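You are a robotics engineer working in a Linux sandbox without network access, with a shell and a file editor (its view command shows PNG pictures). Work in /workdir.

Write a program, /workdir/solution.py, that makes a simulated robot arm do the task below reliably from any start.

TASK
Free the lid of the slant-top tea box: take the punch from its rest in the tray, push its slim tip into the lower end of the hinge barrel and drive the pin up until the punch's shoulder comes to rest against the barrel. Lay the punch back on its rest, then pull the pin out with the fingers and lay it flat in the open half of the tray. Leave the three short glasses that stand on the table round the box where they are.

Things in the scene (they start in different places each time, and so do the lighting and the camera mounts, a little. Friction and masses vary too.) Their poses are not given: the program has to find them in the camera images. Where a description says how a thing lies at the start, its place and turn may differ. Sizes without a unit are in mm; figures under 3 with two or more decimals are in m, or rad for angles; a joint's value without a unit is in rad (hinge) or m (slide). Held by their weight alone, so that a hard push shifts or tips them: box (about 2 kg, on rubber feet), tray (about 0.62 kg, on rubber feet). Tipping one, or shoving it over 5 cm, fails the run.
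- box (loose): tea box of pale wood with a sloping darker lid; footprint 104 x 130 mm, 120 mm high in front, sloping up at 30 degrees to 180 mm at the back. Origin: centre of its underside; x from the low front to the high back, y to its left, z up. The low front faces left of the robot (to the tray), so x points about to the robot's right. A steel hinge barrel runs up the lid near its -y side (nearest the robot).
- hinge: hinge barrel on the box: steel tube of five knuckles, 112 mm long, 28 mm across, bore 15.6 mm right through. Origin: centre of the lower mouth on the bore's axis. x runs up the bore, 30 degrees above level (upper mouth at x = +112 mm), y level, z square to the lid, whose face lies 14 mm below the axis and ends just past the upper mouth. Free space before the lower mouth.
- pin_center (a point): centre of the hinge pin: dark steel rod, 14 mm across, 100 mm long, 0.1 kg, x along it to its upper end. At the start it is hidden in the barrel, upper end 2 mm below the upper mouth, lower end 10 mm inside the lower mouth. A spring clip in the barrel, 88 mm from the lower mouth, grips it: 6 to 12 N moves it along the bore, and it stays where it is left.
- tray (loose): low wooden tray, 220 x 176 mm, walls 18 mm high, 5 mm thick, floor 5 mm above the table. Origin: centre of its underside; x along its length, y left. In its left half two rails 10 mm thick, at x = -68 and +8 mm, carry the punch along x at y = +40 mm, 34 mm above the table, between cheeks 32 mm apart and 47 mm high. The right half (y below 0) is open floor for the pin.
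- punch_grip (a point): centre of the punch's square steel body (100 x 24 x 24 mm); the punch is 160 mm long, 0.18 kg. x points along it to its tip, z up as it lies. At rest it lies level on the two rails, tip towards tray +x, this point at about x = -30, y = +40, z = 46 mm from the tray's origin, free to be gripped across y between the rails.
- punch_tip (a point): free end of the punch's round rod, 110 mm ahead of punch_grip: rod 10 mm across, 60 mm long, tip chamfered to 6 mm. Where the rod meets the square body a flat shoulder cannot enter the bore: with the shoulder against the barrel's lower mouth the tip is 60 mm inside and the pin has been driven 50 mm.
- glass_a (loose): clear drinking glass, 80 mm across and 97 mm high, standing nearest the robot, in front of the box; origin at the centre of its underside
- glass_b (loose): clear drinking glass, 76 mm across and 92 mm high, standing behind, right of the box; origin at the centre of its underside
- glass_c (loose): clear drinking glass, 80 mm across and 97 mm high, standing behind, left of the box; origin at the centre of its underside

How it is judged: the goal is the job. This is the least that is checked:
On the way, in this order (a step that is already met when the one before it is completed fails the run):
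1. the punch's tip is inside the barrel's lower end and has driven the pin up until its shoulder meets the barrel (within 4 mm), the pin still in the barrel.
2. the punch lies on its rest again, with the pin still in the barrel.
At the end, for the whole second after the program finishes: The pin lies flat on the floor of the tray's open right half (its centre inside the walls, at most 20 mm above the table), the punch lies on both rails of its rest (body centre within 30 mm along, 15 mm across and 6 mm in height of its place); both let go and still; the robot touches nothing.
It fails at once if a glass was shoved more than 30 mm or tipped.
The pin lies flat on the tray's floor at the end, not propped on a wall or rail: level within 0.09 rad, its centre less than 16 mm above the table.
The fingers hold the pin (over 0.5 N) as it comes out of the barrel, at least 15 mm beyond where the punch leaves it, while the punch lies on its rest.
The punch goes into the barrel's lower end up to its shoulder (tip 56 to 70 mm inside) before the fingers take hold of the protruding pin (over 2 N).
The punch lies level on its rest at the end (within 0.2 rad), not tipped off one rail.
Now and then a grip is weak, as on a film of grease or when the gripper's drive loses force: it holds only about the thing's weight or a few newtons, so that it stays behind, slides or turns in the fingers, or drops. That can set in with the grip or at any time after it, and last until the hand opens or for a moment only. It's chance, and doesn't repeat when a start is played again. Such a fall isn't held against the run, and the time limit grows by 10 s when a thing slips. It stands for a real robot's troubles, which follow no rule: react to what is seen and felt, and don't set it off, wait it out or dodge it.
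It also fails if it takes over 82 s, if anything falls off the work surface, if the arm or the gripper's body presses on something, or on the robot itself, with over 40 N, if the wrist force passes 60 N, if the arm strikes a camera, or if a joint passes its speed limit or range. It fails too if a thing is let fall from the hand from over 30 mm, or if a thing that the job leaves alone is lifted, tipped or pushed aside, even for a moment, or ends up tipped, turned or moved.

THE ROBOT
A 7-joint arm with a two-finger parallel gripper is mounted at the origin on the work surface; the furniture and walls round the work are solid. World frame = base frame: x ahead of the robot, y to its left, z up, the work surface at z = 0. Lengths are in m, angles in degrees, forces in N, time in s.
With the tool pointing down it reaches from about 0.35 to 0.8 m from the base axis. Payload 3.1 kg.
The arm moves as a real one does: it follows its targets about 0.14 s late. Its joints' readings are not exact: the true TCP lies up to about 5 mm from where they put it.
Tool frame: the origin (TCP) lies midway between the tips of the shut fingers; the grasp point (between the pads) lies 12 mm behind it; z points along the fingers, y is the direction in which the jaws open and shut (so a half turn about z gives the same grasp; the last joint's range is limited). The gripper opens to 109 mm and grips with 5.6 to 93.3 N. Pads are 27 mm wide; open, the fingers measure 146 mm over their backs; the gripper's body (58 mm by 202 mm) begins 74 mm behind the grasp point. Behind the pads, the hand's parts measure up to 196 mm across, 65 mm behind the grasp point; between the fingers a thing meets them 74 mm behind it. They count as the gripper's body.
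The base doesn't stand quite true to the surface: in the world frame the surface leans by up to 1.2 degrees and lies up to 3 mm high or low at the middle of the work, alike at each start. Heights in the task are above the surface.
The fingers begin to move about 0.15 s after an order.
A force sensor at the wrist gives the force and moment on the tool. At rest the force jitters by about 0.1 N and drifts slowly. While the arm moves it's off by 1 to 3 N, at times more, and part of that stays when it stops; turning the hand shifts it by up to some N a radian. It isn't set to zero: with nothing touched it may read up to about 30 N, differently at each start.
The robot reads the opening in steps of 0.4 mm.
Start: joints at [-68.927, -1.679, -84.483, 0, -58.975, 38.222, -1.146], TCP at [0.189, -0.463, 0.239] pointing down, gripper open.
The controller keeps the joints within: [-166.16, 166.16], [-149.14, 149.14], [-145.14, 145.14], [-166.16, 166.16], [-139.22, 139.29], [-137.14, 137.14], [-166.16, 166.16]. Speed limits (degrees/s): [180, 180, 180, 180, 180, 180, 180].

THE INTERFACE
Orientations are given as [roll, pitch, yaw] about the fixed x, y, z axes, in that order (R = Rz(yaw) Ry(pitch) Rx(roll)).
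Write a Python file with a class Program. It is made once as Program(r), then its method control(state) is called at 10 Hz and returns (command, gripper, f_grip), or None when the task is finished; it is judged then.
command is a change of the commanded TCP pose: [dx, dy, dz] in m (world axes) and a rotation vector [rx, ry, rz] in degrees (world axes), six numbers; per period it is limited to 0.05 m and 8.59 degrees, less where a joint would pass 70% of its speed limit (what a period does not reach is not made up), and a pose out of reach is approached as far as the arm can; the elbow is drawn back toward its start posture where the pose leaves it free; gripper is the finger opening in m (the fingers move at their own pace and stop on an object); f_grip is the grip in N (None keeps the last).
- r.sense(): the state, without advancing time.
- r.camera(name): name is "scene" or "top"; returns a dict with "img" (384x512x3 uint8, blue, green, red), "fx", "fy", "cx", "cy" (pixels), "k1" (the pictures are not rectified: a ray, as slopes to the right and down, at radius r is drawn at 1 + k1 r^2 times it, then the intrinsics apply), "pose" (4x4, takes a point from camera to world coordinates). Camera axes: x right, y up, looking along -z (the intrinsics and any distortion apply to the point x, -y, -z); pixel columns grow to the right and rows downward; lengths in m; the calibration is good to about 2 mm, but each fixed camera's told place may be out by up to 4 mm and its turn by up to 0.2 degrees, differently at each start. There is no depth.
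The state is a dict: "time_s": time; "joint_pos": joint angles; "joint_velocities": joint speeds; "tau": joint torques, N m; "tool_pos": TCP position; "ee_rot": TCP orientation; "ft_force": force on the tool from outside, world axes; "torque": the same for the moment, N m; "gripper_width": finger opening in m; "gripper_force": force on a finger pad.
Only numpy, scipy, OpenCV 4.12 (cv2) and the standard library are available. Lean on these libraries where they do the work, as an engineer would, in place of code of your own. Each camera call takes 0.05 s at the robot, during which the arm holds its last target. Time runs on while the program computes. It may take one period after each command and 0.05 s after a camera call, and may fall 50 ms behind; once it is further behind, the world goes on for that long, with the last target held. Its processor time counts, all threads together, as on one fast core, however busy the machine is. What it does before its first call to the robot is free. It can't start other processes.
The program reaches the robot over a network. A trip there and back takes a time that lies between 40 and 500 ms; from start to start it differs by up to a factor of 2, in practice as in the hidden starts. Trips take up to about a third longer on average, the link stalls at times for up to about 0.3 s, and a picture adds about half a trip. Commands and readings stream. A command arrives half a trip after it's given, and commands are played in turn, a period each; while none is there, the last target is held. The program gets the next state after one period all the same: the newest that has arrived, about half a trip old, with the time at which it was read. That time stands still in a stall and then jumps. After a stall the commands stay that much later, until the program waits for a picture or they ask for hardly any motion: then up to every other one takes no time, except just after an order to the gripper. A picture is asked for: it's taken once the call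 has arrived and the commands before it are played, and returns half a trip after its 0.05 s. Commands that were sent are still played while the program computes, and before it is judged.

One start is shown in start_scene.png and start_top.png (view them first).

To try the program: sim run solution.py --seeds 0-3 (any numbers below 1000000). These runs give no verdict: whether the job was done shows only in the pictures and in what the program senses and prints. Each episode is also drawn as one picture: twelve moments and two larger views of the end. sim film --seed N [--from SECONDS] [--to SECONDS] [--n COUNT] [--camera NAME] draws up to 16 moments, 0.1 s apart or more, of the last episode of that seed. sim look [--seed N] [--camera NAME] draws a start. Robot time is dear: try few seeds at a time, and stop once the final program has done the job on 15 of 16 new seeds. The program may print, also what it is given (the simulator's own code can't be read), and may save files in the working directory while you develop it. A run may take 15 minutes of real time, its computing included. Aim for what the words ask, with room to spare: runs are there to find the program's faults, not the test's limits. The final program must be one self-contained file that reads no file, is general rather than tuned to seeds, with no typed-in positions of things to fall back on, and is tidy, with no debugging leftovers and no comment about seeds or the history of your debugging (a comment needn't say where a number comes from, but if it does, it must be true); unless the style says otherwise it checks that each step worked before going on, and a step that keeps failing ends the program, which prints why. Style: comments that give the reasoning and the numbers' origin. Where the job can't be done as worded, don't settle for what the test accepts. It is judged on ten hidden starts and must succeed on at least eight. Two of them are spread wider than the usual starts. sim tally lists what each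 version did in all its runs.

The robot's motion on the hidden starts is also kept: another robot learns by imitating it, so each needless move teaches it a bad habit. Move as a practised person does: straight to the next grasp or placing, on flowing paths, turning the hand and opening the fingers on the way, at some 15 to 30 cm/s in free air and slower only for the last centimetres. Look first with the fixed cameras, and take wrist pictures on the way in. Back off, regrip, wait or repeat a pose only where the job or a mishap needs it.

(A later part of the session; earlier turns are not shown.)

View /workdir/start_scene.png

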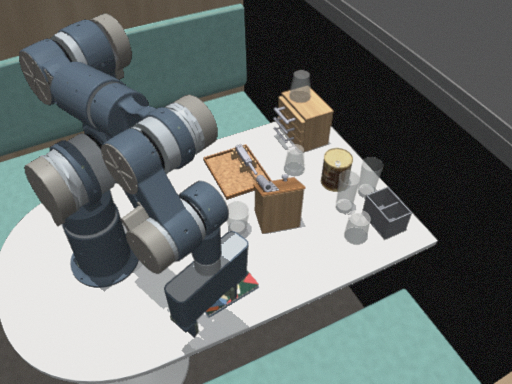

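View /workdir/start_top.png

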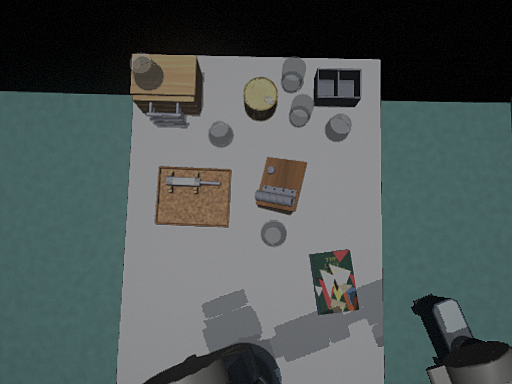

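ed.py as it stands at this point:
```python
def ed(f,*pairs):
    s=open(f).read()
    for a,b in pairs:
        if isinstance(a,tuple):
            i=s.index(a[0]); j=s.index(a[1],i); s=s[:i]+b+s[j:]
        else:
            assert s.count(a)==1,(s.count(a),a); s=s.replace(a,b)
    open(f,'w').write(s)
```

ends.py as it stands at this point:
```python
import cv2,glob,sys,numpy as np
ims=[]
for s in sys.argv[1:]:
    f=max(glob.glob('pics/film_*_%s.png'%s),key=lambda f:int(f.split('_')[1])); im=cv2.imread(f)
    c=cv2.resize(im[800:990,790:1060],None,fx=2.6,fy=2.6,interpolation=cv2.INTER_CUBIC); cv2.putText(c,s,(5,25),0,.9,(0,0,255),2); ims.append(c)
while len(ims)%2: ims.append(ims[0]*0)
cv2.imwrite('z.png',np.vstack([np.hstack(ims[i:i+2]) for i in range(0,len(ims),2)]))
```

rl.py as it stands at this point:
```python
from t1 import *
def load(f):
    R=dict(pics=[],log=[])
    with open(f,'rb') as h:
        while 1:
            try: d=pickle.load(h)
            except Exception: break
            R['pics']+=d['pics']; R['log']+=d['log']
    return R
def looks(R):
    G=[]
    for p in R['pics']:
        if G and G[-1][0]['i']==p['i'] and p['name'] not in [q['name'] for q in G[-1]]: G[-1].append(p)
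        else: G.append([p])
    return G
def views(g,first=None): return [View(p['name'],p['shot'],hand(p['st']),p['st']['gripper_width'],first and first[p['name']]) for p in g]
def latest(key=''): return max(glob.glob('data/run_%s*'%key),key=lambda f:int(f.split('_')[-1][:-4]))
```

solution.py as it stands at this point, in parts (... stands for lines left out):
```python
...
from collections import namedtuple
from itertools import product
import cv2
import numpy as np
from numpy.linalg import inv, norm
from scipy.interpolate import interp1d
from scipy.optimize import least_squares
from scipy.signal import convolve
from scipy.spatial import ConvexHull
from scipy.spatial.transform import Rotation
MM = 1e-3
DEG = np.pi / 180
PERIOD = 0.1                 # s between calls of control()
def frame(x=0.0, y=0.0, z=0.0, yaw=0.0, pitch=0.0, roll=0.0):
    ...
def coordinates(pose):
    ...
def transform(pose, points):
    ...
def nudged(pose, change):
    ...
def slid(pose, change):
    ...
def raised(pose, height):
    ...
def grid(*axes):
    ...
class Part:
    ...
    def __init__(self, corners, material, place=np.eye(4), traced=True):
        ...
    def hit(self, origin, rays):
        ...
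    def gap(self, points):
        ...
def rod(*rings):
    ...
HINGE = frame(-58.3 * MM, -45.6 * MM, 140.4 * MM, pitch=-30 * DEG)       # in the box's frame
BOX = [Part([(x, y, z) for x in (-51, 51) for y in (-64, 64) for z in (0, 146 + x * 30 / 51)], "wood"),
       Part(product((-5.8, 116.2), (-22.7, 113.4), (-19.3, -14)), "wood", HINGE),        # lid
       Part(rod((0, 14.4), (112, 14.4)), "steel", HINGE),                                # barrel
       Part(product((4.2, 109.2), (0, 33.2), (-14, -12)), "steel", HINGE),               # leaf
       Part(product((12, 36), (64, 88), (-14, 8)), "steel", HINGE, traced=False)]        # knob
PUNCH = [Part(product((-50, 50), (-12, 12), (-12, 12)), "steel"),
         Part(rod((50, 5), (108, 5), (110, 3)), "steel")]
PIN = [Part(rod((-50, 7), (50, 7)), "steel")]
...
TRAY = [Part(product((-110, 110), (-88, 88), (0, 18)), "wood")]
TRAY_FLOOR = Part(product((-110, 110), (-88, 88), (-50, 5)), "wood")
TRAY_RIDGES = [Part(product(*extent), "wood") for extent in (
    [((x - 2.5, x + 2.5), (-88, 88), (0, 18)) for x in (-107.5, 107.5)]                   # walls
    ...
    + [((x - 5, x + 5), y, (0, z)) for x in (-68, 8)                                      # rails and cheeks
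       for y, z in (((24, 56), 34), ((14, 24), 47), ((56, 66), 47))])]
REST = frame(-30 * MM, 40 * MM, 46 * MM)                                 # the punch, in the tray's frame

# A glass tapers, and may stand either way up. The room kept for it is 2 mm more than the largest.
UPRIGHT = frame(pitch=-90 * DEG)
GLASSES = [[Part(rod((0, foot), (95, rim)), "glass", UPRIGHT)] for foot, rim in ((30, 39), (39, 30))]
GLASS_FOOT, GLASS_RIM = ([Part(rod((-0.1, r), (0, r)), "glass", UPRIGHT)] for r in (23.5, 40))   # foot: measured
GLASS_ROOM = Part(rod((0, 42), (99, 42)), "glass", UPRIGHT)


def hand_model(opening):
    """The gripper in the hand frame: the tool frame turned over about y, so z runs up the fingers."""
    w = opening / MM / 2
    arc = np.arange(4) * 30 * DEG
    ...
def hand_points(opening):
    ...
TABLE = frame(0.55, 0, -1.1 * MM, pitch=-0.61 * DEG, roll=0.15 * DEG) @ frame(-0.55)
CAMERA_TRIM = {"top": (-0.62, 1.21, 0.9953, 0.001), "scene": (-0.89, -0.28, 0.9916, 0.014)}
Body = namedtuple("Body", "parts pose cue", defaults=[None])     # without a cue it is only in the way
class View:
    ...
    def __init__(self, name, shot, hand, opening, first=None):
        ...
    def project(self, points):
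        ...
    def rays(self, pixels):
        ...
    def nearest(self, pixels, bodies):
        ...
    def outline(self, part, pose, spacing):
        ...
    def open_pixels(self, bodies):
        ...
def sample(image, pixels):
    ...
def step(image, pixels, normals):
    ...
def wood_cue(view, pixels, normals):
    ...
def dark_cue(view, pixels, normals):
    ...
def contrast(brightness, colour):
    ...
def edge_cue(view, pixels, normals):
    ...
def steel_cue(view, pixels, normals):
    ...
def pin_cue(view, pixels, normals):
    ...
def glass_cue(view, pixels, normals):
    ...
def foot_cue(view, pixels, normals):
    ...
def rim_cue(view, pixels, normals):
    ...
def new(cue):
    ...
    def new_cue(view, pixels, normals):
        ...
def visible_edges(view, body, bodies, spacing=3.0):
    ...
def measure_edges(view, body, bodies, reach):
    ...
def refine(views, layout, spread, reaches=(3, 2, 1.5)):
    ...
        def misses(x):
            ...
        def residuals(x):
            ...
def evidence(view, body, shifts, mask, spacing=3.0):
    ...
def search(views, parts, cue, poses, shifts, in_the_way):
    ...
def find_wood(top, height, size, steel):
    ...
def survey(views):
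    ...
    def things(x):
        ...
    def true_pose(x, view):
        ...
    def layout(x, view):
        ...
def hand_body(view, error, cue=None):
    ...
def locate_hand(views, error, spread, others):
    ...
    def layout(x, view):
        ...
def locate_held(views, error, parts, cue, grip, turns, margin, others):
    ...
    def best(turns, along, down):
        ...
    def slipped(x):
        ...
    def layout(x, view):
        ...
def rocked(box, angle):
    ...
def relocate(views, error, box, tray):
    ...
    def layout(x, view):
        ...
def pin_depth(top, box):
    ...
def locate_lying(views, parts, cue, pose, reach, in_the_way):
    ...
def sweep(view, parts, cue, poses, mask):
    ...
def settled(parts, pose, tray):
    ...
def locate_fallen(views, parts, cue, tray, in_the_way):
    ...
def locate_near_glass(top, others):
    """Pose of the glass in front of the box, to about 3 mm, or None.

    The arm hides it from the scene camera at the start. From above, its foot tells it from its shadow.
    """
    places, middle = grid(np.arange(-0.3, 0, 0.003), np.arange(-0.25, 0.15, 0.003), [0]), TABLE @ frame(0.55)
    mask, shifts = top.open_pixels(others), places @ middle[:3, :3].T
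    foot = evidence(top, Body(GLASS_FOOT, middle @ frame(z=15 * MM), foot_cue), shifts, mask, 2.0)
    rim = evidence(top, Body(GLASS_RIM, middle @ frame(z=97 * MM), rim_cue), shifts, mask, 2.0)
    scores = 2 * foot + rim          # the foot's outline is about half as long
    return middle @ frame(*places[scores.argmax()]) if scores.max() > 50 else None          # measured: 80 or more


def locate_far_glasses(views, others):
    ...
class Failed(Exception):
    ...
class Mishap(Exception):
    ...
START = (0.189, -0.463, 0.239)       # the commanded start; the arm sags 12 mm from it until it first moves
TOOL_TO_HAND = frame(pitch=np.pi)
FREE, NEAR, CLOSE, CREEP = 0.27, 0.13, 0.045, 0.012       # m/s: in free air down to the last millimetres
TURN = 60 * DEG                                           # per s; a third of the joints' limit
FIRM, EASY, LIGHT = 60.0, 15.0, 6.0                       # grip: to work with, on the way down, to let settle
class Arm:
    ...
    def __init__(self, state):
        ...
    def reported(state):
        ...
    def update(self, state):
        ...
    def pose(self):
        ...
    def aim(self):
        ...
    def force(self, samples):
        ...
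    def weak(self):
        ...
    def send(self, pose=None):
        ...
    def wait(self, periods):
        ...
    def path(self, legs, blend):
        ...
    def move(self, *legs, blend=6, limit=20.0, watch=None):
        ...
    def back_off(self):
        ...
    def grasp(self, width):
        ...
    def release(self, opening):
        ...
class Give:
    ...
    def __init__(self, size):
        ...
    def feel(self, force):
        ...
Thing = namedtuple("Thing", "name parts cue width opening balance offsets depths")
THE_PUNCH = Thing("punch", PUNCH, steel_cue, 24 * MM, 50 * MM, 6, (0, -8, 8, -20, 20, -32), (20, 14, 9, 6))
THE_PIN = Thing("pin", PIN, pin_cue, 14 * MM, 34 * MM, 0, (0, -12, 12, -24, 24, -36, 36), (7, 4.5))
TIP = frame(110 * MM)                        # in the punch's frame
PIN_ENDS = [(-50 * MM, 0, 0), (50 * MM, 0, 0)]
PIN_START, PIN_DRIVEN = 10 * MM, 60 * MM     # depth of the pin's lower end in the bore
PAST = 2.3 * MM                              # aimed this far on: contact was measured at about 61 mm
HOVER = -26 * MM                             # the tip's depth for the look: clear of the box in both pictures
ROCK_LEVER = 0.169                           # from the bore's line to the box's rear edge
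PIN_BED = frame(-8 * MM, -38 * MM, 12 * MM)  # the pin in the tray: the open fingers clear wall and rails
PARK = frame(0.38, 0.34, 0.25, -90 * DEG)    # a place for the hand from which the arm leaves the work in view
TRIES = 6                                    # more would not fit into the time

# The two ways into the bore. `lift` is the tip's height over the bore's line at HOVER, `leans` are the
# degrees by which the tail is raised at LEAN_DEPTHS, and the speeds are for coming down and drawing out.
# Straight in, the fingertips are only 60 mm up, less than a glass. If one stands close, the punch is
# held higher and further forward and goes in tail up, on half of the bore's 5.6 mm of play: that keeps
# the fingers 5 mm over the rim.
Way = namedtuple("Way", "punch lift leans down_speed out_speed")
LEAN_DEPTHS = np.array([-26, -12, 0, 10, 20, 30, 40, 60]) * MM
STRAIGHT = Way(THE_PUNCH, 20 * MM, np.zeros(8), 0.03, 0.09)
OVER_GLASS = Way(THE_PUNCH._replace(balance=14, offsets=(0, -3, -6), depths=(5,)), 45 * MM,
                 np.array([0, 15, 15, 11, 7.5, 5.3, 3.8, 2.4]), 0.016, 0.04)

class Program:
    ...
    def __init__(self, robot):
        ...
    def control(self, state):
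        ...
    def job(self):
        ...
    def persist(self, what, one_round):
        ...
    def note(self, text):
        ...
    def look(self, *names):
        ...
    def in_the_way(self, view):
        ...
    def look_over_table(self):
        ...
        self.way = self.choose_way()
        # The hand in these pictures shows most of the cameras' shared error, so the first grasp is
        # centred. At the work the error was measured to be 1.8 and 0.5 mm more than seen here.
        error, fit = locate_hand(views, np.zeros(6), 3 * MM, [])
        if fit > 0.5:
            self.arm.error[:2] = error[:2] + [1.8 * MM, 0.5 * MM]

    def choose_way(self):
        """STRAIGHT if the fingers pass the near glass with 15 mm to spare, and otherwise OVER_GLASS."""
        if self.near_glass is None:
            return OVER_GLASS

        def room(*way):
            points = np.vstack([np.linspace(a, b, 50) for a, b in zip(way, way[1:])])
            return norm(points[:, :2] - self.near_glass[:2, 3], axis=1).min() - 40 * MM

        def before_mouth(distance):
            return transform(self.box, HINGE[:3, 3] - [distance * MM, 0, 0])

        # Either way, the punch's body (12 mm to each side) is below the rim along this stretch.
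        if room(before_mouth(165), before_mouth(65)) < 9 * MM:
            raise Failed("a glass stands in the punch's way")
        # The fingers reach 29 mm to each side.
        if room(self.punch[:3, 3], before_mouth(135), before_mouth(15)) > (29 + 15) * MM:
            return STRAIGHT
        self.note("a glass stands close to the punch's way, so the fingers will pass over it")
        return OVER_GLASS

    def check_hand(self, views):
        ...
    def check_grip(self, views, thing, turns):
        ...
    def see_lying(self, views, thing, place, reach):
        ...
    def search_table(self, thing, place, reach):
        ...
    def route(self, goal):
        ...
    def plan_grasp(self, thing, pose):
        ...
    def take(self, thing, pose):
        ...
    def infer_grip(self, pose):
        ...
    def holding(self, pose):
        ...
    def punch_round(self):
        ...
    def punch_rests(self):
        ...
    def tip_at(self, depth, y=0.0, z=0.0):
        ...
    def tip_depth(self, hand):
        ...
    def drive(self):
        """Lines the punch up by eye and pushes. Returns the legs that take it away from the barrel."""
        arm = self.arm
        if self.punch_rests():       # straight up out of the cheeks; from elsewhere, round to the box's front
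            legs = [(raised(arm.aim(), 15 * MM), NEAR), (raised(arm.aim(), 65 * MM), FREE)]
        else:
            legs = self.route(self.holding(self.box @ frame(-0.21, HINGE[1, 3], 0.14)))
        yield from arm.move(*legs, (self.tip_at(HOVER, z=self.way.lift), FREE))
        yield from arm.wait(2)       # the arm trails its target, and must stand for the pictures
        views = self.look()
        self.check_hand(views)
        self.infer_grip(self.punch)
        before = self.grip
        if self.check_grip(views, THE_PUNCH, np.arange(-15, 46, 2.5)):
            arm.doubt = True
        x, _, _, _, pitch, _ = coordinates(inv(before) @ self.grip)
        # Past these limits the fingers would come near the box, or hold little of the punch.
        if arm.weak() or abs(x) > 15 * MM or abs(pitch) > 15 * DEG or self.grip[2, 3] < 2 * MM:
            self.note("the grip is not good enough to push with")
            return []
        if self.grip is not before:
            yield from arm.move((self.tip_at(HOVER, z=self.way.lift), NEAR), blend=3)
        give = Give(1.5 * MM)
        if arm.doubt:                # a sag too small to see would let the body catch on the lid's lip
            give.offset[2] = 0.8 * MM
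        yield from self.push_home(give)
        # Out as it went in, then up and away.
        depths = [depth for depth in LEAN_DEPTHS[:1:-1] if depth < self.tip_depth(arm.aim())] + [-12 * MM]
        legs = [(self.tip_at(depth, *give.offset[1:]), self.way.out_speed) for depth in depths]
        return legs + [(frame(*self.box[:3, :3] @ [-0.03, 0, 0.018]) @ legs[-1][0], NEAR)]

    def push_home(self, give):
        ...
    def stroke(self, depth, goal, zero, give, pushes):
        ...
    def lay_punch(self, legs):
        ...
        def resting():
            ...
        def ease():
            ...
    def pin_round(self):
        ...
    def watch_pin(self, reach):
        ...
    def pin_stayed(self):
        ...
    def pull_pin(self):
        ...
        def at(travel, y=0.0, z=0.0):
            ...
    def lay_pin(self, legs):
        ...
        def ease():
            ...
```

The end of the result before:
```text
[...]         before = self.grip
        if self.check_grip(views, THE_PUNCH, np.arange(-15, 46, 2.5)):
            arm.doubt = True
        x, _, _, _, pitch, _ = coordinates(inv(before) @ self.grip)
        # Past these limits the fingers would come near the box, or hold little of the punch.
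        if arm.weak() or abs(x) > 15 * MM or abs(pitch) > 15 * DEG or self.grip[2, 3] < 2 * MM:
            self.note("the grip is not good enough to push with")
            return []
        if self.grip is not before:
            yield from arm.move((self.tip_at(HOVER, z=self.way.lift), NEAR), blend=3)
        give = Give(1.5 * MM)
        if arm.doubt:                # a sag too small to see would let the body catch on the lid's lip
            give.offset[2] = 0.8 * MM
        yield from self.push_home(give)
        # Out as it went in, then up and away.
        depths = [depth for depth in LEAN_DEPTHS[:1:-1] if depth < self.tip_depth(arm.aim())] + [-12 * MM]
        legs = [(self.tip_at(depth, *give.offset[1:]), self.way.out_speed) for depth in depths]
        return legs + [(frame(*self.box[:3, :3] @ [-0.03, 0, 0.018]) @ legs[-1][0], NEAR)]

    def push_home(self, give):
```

```bash
cd /workdir && python - <<'E'
from ed import ed
ed('solution.py',
("# the fingers 5 mm over the rim.","# the fingers about 4 mm over the rim."),
('''        # Out as it went in, then up and away.
        depths = [depth for depth in LEAN_DEPTHS[:1:-1] if depth < self.tip_depth(arm.aim())] + [-12 * MM]
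''','''        # Out as it went in, and on for 0.16 s so that the rounded corner begins outside; then up and away.
        depths = [depth for depth in LEAN_DEPTHS[::-1] if 0 <= depth < self.tip_depth(arm.aim())]
        depths.append(-0.16 * self.way.out_speed)
'''),
('''GLASS_FOOT, GLASS_RIM = ([Part(rod((-0.1, r), (0, r)), "glass", UPRIGHT)] for r in (23.5, 40))   # foot: measured
''','''GLASS_FOOT = [Part(rod((-0.1, 23.5), (0, 23.5)), "glass", UPRIGHT)]      # a disc; radius measured in pictures
GLASS_RIM = [Part(rod((-0.1, 40), (0, 40)), "glass", UPRIGHT)]
'''),
("scores.max() > 50 else None          # measured: 80 or more","scores.max() > 50 else None      # a glass measured 80 or more"),
("    def choose_way(self):","    def choose_way(self):"),
("        def room(*way):\n            points = np.vstack([np.linspace(a, b, 50) for a, b in zip(way, way[1:])])",
 "        def room(*corners):\n            points = np.vstack([np.linspace(a, b, 50) for a, b in zip(corners, corners[1:])])"))
E
pyflakes solution.py; awk 'length>118{print FNR": "length}' solution.py; sim run solution.py --seeds 200-205 | tee f4.log | grep -v 'drawn\|printed'; python ends.py 200 201 202 203 204 205; sim tally | tail -1
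```

View /workdir/z.png

```text
seed 200: ran (34.55 s, 0.63 s of it while the program computed)
  peaks (forces smoothed over 0.04 s; joint_speed as a share of its limit): {'wrist_N': 6.23, 'joint_speed': 0.27}
    7.0 s: the grip is not good enough to push with
    10.8 s: the punch lies on its rest
    17.2 s: the shoulder is against the barrel, the pin 61.2 mm up the bore
    21.1 s: the punch lies on its rest
    33.2 s: the pin lies in the tray at x = -9, y = -43 mm
    33.2 s: done
seed 201: ran (27.71 s, 0.51 s of it while the program computed)
  peaks (forces smoothed over 0.04 s; joint_speed as a share of its limit): {'wrist_N': 6.35, 'joint_speed': 0.26}
    11.2 s: the shoulder is against the barrel, the pin 60.2 mm up the bore
    15.1 s: the punch lies on its rest
    26.4 s: the pin lies in the tray at x = -4, y = -41 mm
    26.4 s: done
seed 202: ran (28.59 s, 0.72 s of it while the program computed)
  peaks (forces smoothed over 0.04 s; joint_speed as a share of its limit): {'wrist_N': 6.7, 'joint_speed': 0.27}
    12.2 s: the shoulder is against the barrel, the pin 60.2 mm up the bore
    16.1 s: the punch lies on its rest
    27.3 s: the pin lies in the tray at x = -6, y = -41 mm
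    27.3 s: done
seed 203: ran (28.32 s, 0.48 s of it while the program computed)
  peaks (forces smoothed over 0.04 s; joint_speed as a share of its limit): {'wrist_N': 6.62, 'joint_speed': 0.28}
    11.3 s: the shoulder is against the barrel, the pin 59.2 mm up the bore
    15.6 s: the punch lies on its rest
    27.0 s: the pin lies in the tray at x = -6, y = -48 mm
    27.0 s: done
seed 204: ran (27.77 s, 0.72 s of it while the program computed)
  peaks (forces smoothed over 0.04 s; joint_speed as a share of its limit): {'wrist_N': 6.59, 'joint_speed': 0.27}
    11.4 s: the shoulder is against the barrel, the pin 61.2 mm up the bore
    15.1 s: the punch lies on its rest
    26.4 s: the pin lies in the tray at x = -9, y = -47 mm
    26.4 s: done
seed 205: ran (36.51 s, 0.38 s of it while the program computed)
  peaks (forces smoothed over 0.04 s; joint_speed as a share of its limit): {'wrist_N': 6.66, 'joint_speed': 0.24}
    6.1 s: the fingers lost their hold
    6.8 s: the punch lies on its rest
    14.4 s: the shoulder is against the barrel, the pin 59.2 mm up the bore
    18.4 s: the punch lies on its rest
    22.8 s: the fingers lost their hold
    35.2 s: the pin lies in the tray at x = -10, y = -58 mm
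    35.2 s: done
6 run
version 16, solution.py as it stands: 6 runs, on seeds 200-205; peak wrist force 7 N, highest fall 1 mm, largest shift of a thing to be left alone 0 mm
```

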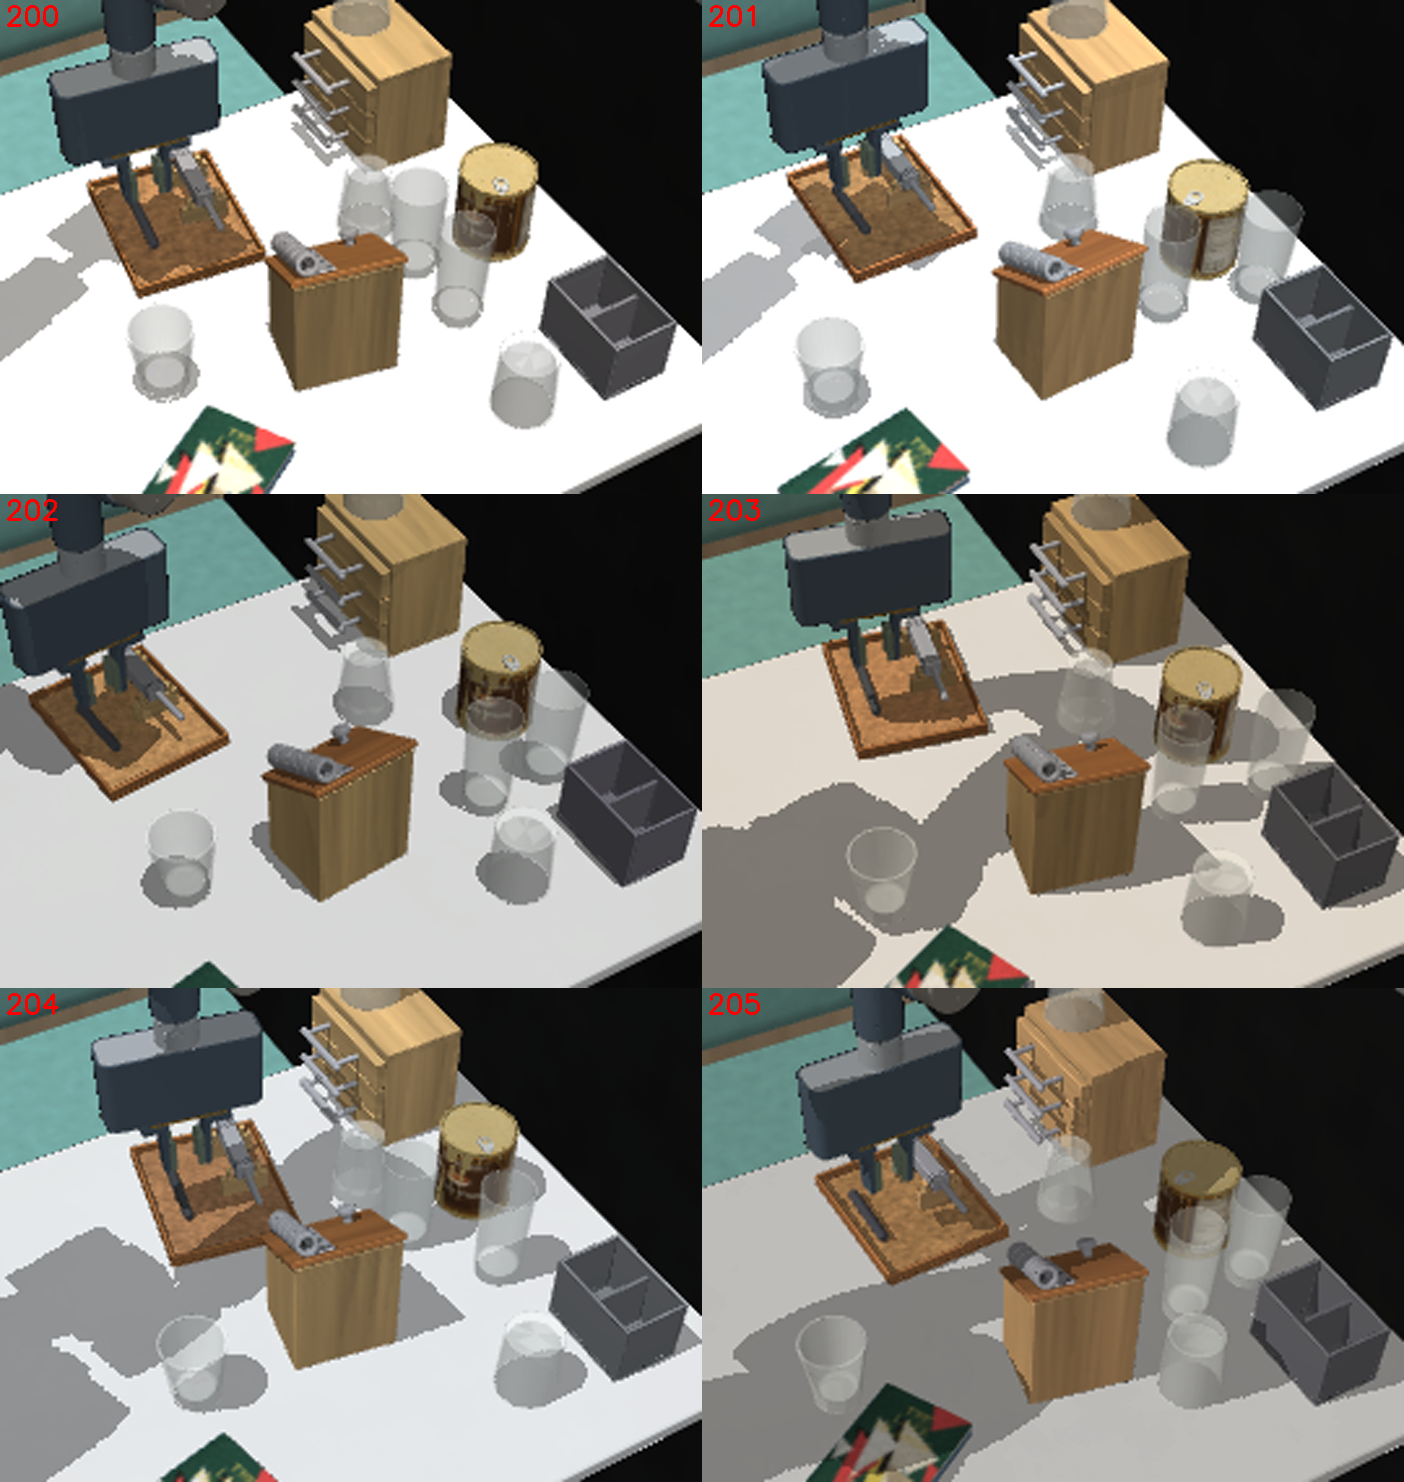

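```bash
cd /workdir && sim run solution.py --seeds 113 | grep -v 'drawn\|printed'; sim tally | tail -1; sim run solution.py --seeds 206-210 | tee f5.log | grep -v 'drawn\|printed'; python ends.py 113 206 207 208 209 210; sim tally | tail -1
```

View /workdir/z.png

```text
seed 113: ran (30.09 s, 0.52 s of it while the program computed)
  peaks (forces smoothed over 0.04 s; joint_speed as a share of its limit): {'wrist_N': 7.23, 'joint_speed': 0.27}
    0.3 s: a glass stands close to the punch's way, so the fingers will pass over it
    11.9 s: the shoulder is against the barrel, the pin 60.2 mm up the bore
    17.1 s: the punch lies on its rest
    28.8 s: the pin lies in the tray at x = -5, y = -41 mm
    28.8 s: done
1 run
version 16, solution.py as it stands: 7 runs, on seeds 113,200-205; peak wrist force 7 N, highest fall 2 mm, largest shift of a thing to be left alone 0 mm
seed 206: ran (28.44 s, 0.79 s of it while the program computed)
  peaks (forces smoothed over 0.04 s; joint_speed as a share of its limit): {'wrist_N': 6.64, 'joint_speed': 0.23}
    11.8 s: the shoulder is against the barrel, the pin 58.7 mm up the bore
    15.8 s: the punch lies on its rest
    27.1 s: the pin lies in the tray at x = -6, y = -48 mm
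    27.1 s: done
seed 207: ran (27.96 s, 0.89 s of it while the program computed)
  peaks (forces smoothed over 0.04 s; joint_speed as a share of its limit): {'wrist_N': 6.42, 'joint_speed': 0.25}
    11.5 s: the shoulder is against the barrel, the pin 60.7 mm up the bore
    15.4 s: the punch lies on its rest
    26.6 s: the pin lies in the tray at x = -4, y = -48 mm
    26.6 s: done
seed 208: ran (27.34 s, 0.74 s of it while the program computed)
  peaks (forces smoothed over 0.04 s; joint_speed as a share of its limit): {'wrist_N': 6.7, 'joint_speed': 0.26}
    11.4 s: the shoulder is against the barrel, the pin 61.2 mm up the bore
    15.2 s: the punch lies on its rest
    26.0 s: the pin lies in the tray at x = -10, y = -59 mm
    26.0 s: done
seed 209: ran (27.23 s, 0.83 s of it while the program computed)
  peaks (forces smoothed over 0.04 s; joint_speed as a share of its limit): {'wrist_N': 6.48, 'joint_speed': 0.32}
    11.3 s: the shoulder is against the barrel, the pin 59.2 mm up the bore
    15.3 s: the punch lies on its rest
    25.9 s: the pin lies in the tray at x = -3, y = -49 mm
    25.9 s: done
seed 210: ran (26.72 s, 0.58 s of it while the program computed)
  peaks (forces smoothed over 0.04 s; joint_speed as a share of its limit): {'wrist_N': 6.65, 'joint_speed': 0.26}
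    10.9 s: the shoulder is against the barrel, the pin 60.2 mm up the bore
    14.5 s: the punch lies on its rest
    25.4 s: the pin lies in the tray at x = -10, y = -49 mm
    25.4 s: done
5 run
version 16, solution.py as it stands: 12 runs, on seeds 113,200-210; peak wrist force 7 N, highest fall 2 mm, largest shift of a thing to be left alone 0 mm
```

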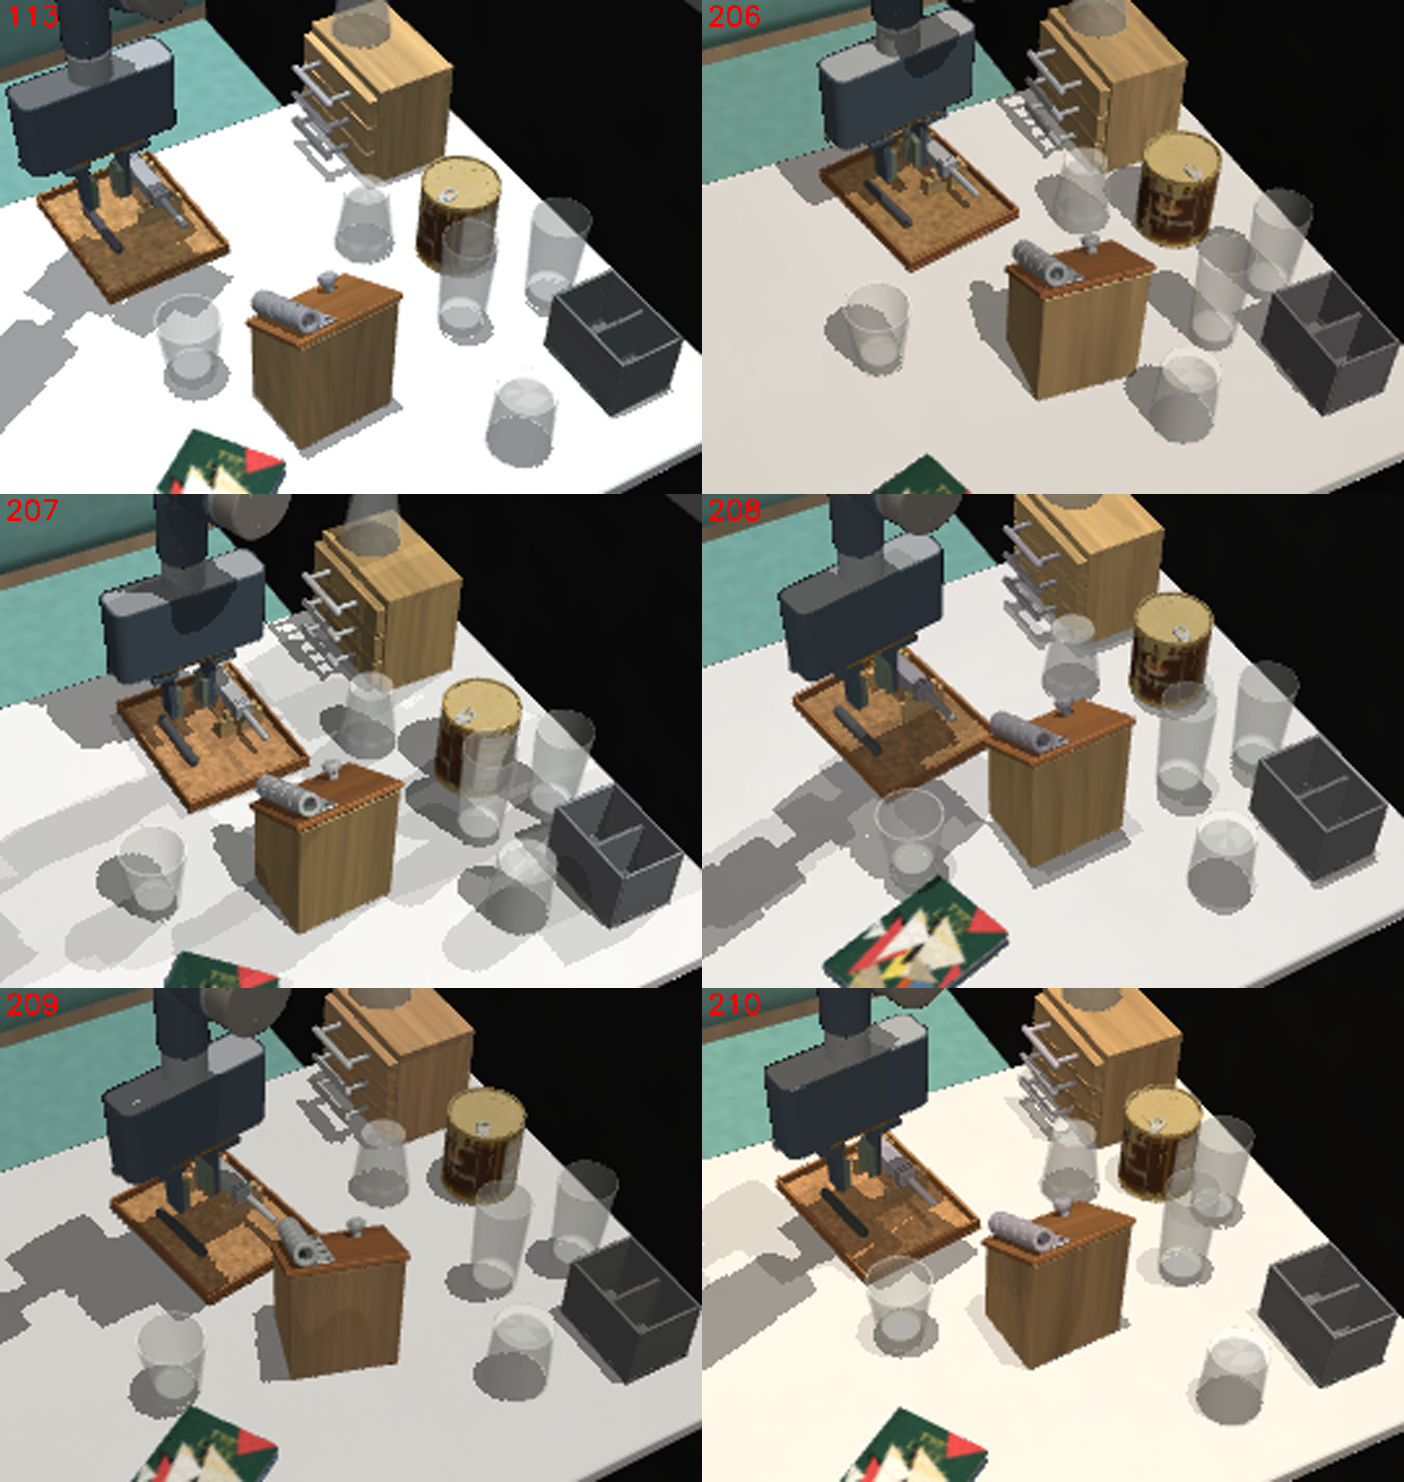

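```bash
cd /workdir && sim run solution.py --seeds 211-215 | tee f6.log | grep -v 'drawn\|printed'; python ends.py 211 212 213 214 215; sim tally | tail -5
```

```bash
cd /workdir && cat > t13.py <<'E'
import solution as S, numpy as np
from rl import load, looks, latest
np.set_printoptions(precision=0,suppress=True)
for key,thing in (('0.36911',S.THE_PUNCH),('0.35022',S.THE_PUNCH),('0.35185',S.THE_PIN),('0.34219',S.THE_PIN)):
    G=looks(load(latest(key))); g=next(g for g in G if g[0]['where'][-1]=='search_table'); q=G[0]+g
    class Rb:
        st=q[0]['st']
        def sense(s): return s.st
        def camera(s,n): p=q.pop(0); s.st=p['st']; return p['shot']
    P=S.Program(Rb()); P.look_over_table(); P.pin_at=None
    gen=P.search_table(thing,*((S.REST,(.03,.004,0)) if thing is S.THE_PUNCH else (S.PIN_BED,(.04,.042,.42))))
    try:
        while 1: next(gen)
    except StopIteration as e: pose=e.value
    c=lambda p:S.coordinates(p)*[1000,1000,1000,57,57,57]
    print(key,thing.name,c(pose),'hand',c(P.plan_grasp(thing,pose)),[g[:2,3]*1000 for g in P.far_glasses])
E
python t13.py
```

View /workdir/z.png

```text
seed 211: ran (27.99 s, 0.71 s of it while the program computed)
  peaks (forces smoothed over 0.04 s; joint_speed as a share of its limit): {'wrist_N': 6.64, 'joint_speed': 0.27}
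    11.6 s: the shoulder is against the barrel, the pin 59.7 mm up the bore
    15.5 s: the punch lies on its rest
    26.6 s: the pin lies in the tray at x = -5, y = -47 mm
    26.6 s: done
seed 212: ran (27.56 s, 0.57 s of it while the program computed)
  peaks (forces smoothed over 0.04 s; joint_speed as a share of its limit): {'wrist_N': 6.29, 'joint_speed': 0.25}
    11.1 s: the shoulder is against the barrel, the pin 59.7 mm up the bore
    15.0 s: the punch lies on its rest
    26.2 s: the pin lies in the tray at x = -6, y = -40 mm
    26.2 s: done
seed 213: ran (26.35 s, 0.47 s of it while the program computed)
  peaks (forces smoothed over 0.04 s; joint_speed as a share of its limit): {'wrist_N': 6.62, 'joint_speed': 0.27}
    10.8 s: the shoulder is against the barrel, the pin 59.7 mm up the bore
    14.6 s: the punch lies on its rest
    25.0 s: the pin lies in the tray at x = -9, y = -49 mm
    25.0 s: done
seed 214: ran (28.38 s, 0.7 s of it while the program computed)
  peaks (forces smoothed over 0.04 s; joint_speed as a share of its limit): {'wrist_N': 6.32, 'joint_speed': 0.26}
    11.7 s: the shoulder is against the barrel, the pin 60.2 mm up the bore
    15.7 s: the punch lies on its rest
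    27.1 s: the pin lies in the tray at x = -7, y = -47 mm
    27.1 s: done
seed 215: ran (27.18 s, 0.53 s of it while the program computed)
  peaks (forces smoothed over 0.04 s; joint_speed as a share of its limit): {'wrist_N': 6.43, 'joint_speed': 0.26}
    10.9 s: the shoulder is against the barrel, the pin 60.7 mm up the bore
    14.9 s: the punch lies on its rest
    25.9 s: the pin lies in the tray at x = -8, y = -40 mm
    25.9 s: done
5 run
version 12, dev.py: 1 runs, on seeds 28; peak wrist force 7 N, highest fall 76 mm, largest shift of a thing to be left alone 0 mm
version 13, solution.py: 16 runs, on seeds 100-115; peak wrist force 20 N, highest fall 2 mm, largest shift of a thing to be left alone 29 mm
version 14, dev.py: 1 runs, on seeds 113; peak wrist force 7 N, highest fall 0 mm, largest shift of a thing to be left alone 0 mm
version 15, dev2.py: 3 runs, on seeds 29-31; peak wrist force 12 N, highest fall 1 mm, largest shift of a thing to be left alone 0 mm
version 16, solution.py as it stands: 17 runs, on seeds 113,200-215; peak wrist force 7 N, highest fall 2 mm, largest shift of a thing to be left alone 0 mm
```

```text
0.36911 punch [525.  50.  23. -92.  10.   1.] hand [526.  55.   3. -92.  10.   1.] [array([725., 100.]), array([ 715., -230.]), array([ 865., -105.]), array([ 855., -235.]), array([ 790., -120.])]
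0.35022 punch [ 509.  138.   26. -102.  -12.    1.] hand [ 503.  113.   25. -102.    3.    1.] [array([755.,  70.]), array([ 710., -255.]), array([ 785., -110.]), array([ 860., -225.]), array([ 860., -300.])]
0.35185 pin [475.  81.  20. -83. -11.   1.] hand [474.  91.  10. -83. -11.   1.] [array([735.,  85.]), array([ 685., -280.]), array([ 850., -245.]), array([ 860., -315.]), array([ 775., -110.])]
0.34219 pin [ 597.   44.    7. -131.    1.    0.] hand [ 613.   61.    2. -131.    1.    0.] [array([725., 100.]), array([ 685., -250.]), array([820., -95.]), array([ 860., -230.]), array([ 770., -160.])]
```

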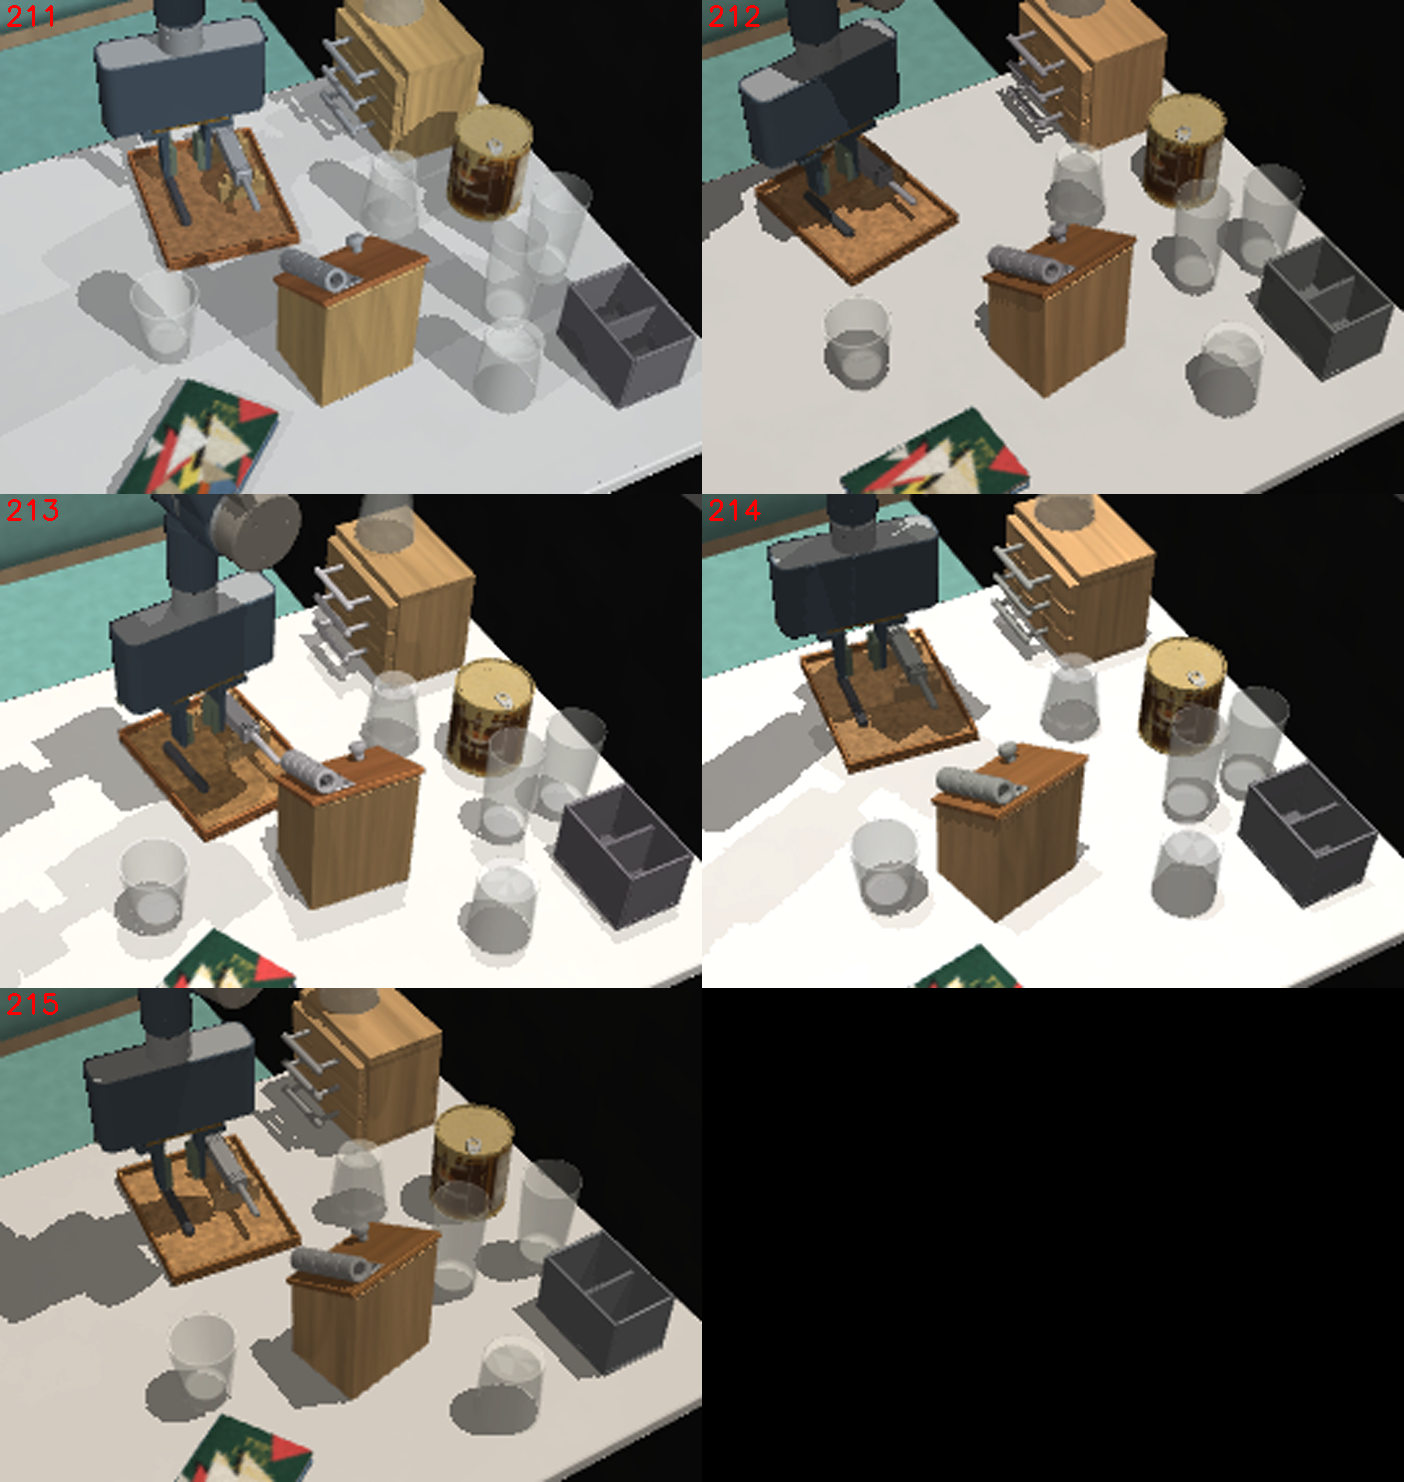

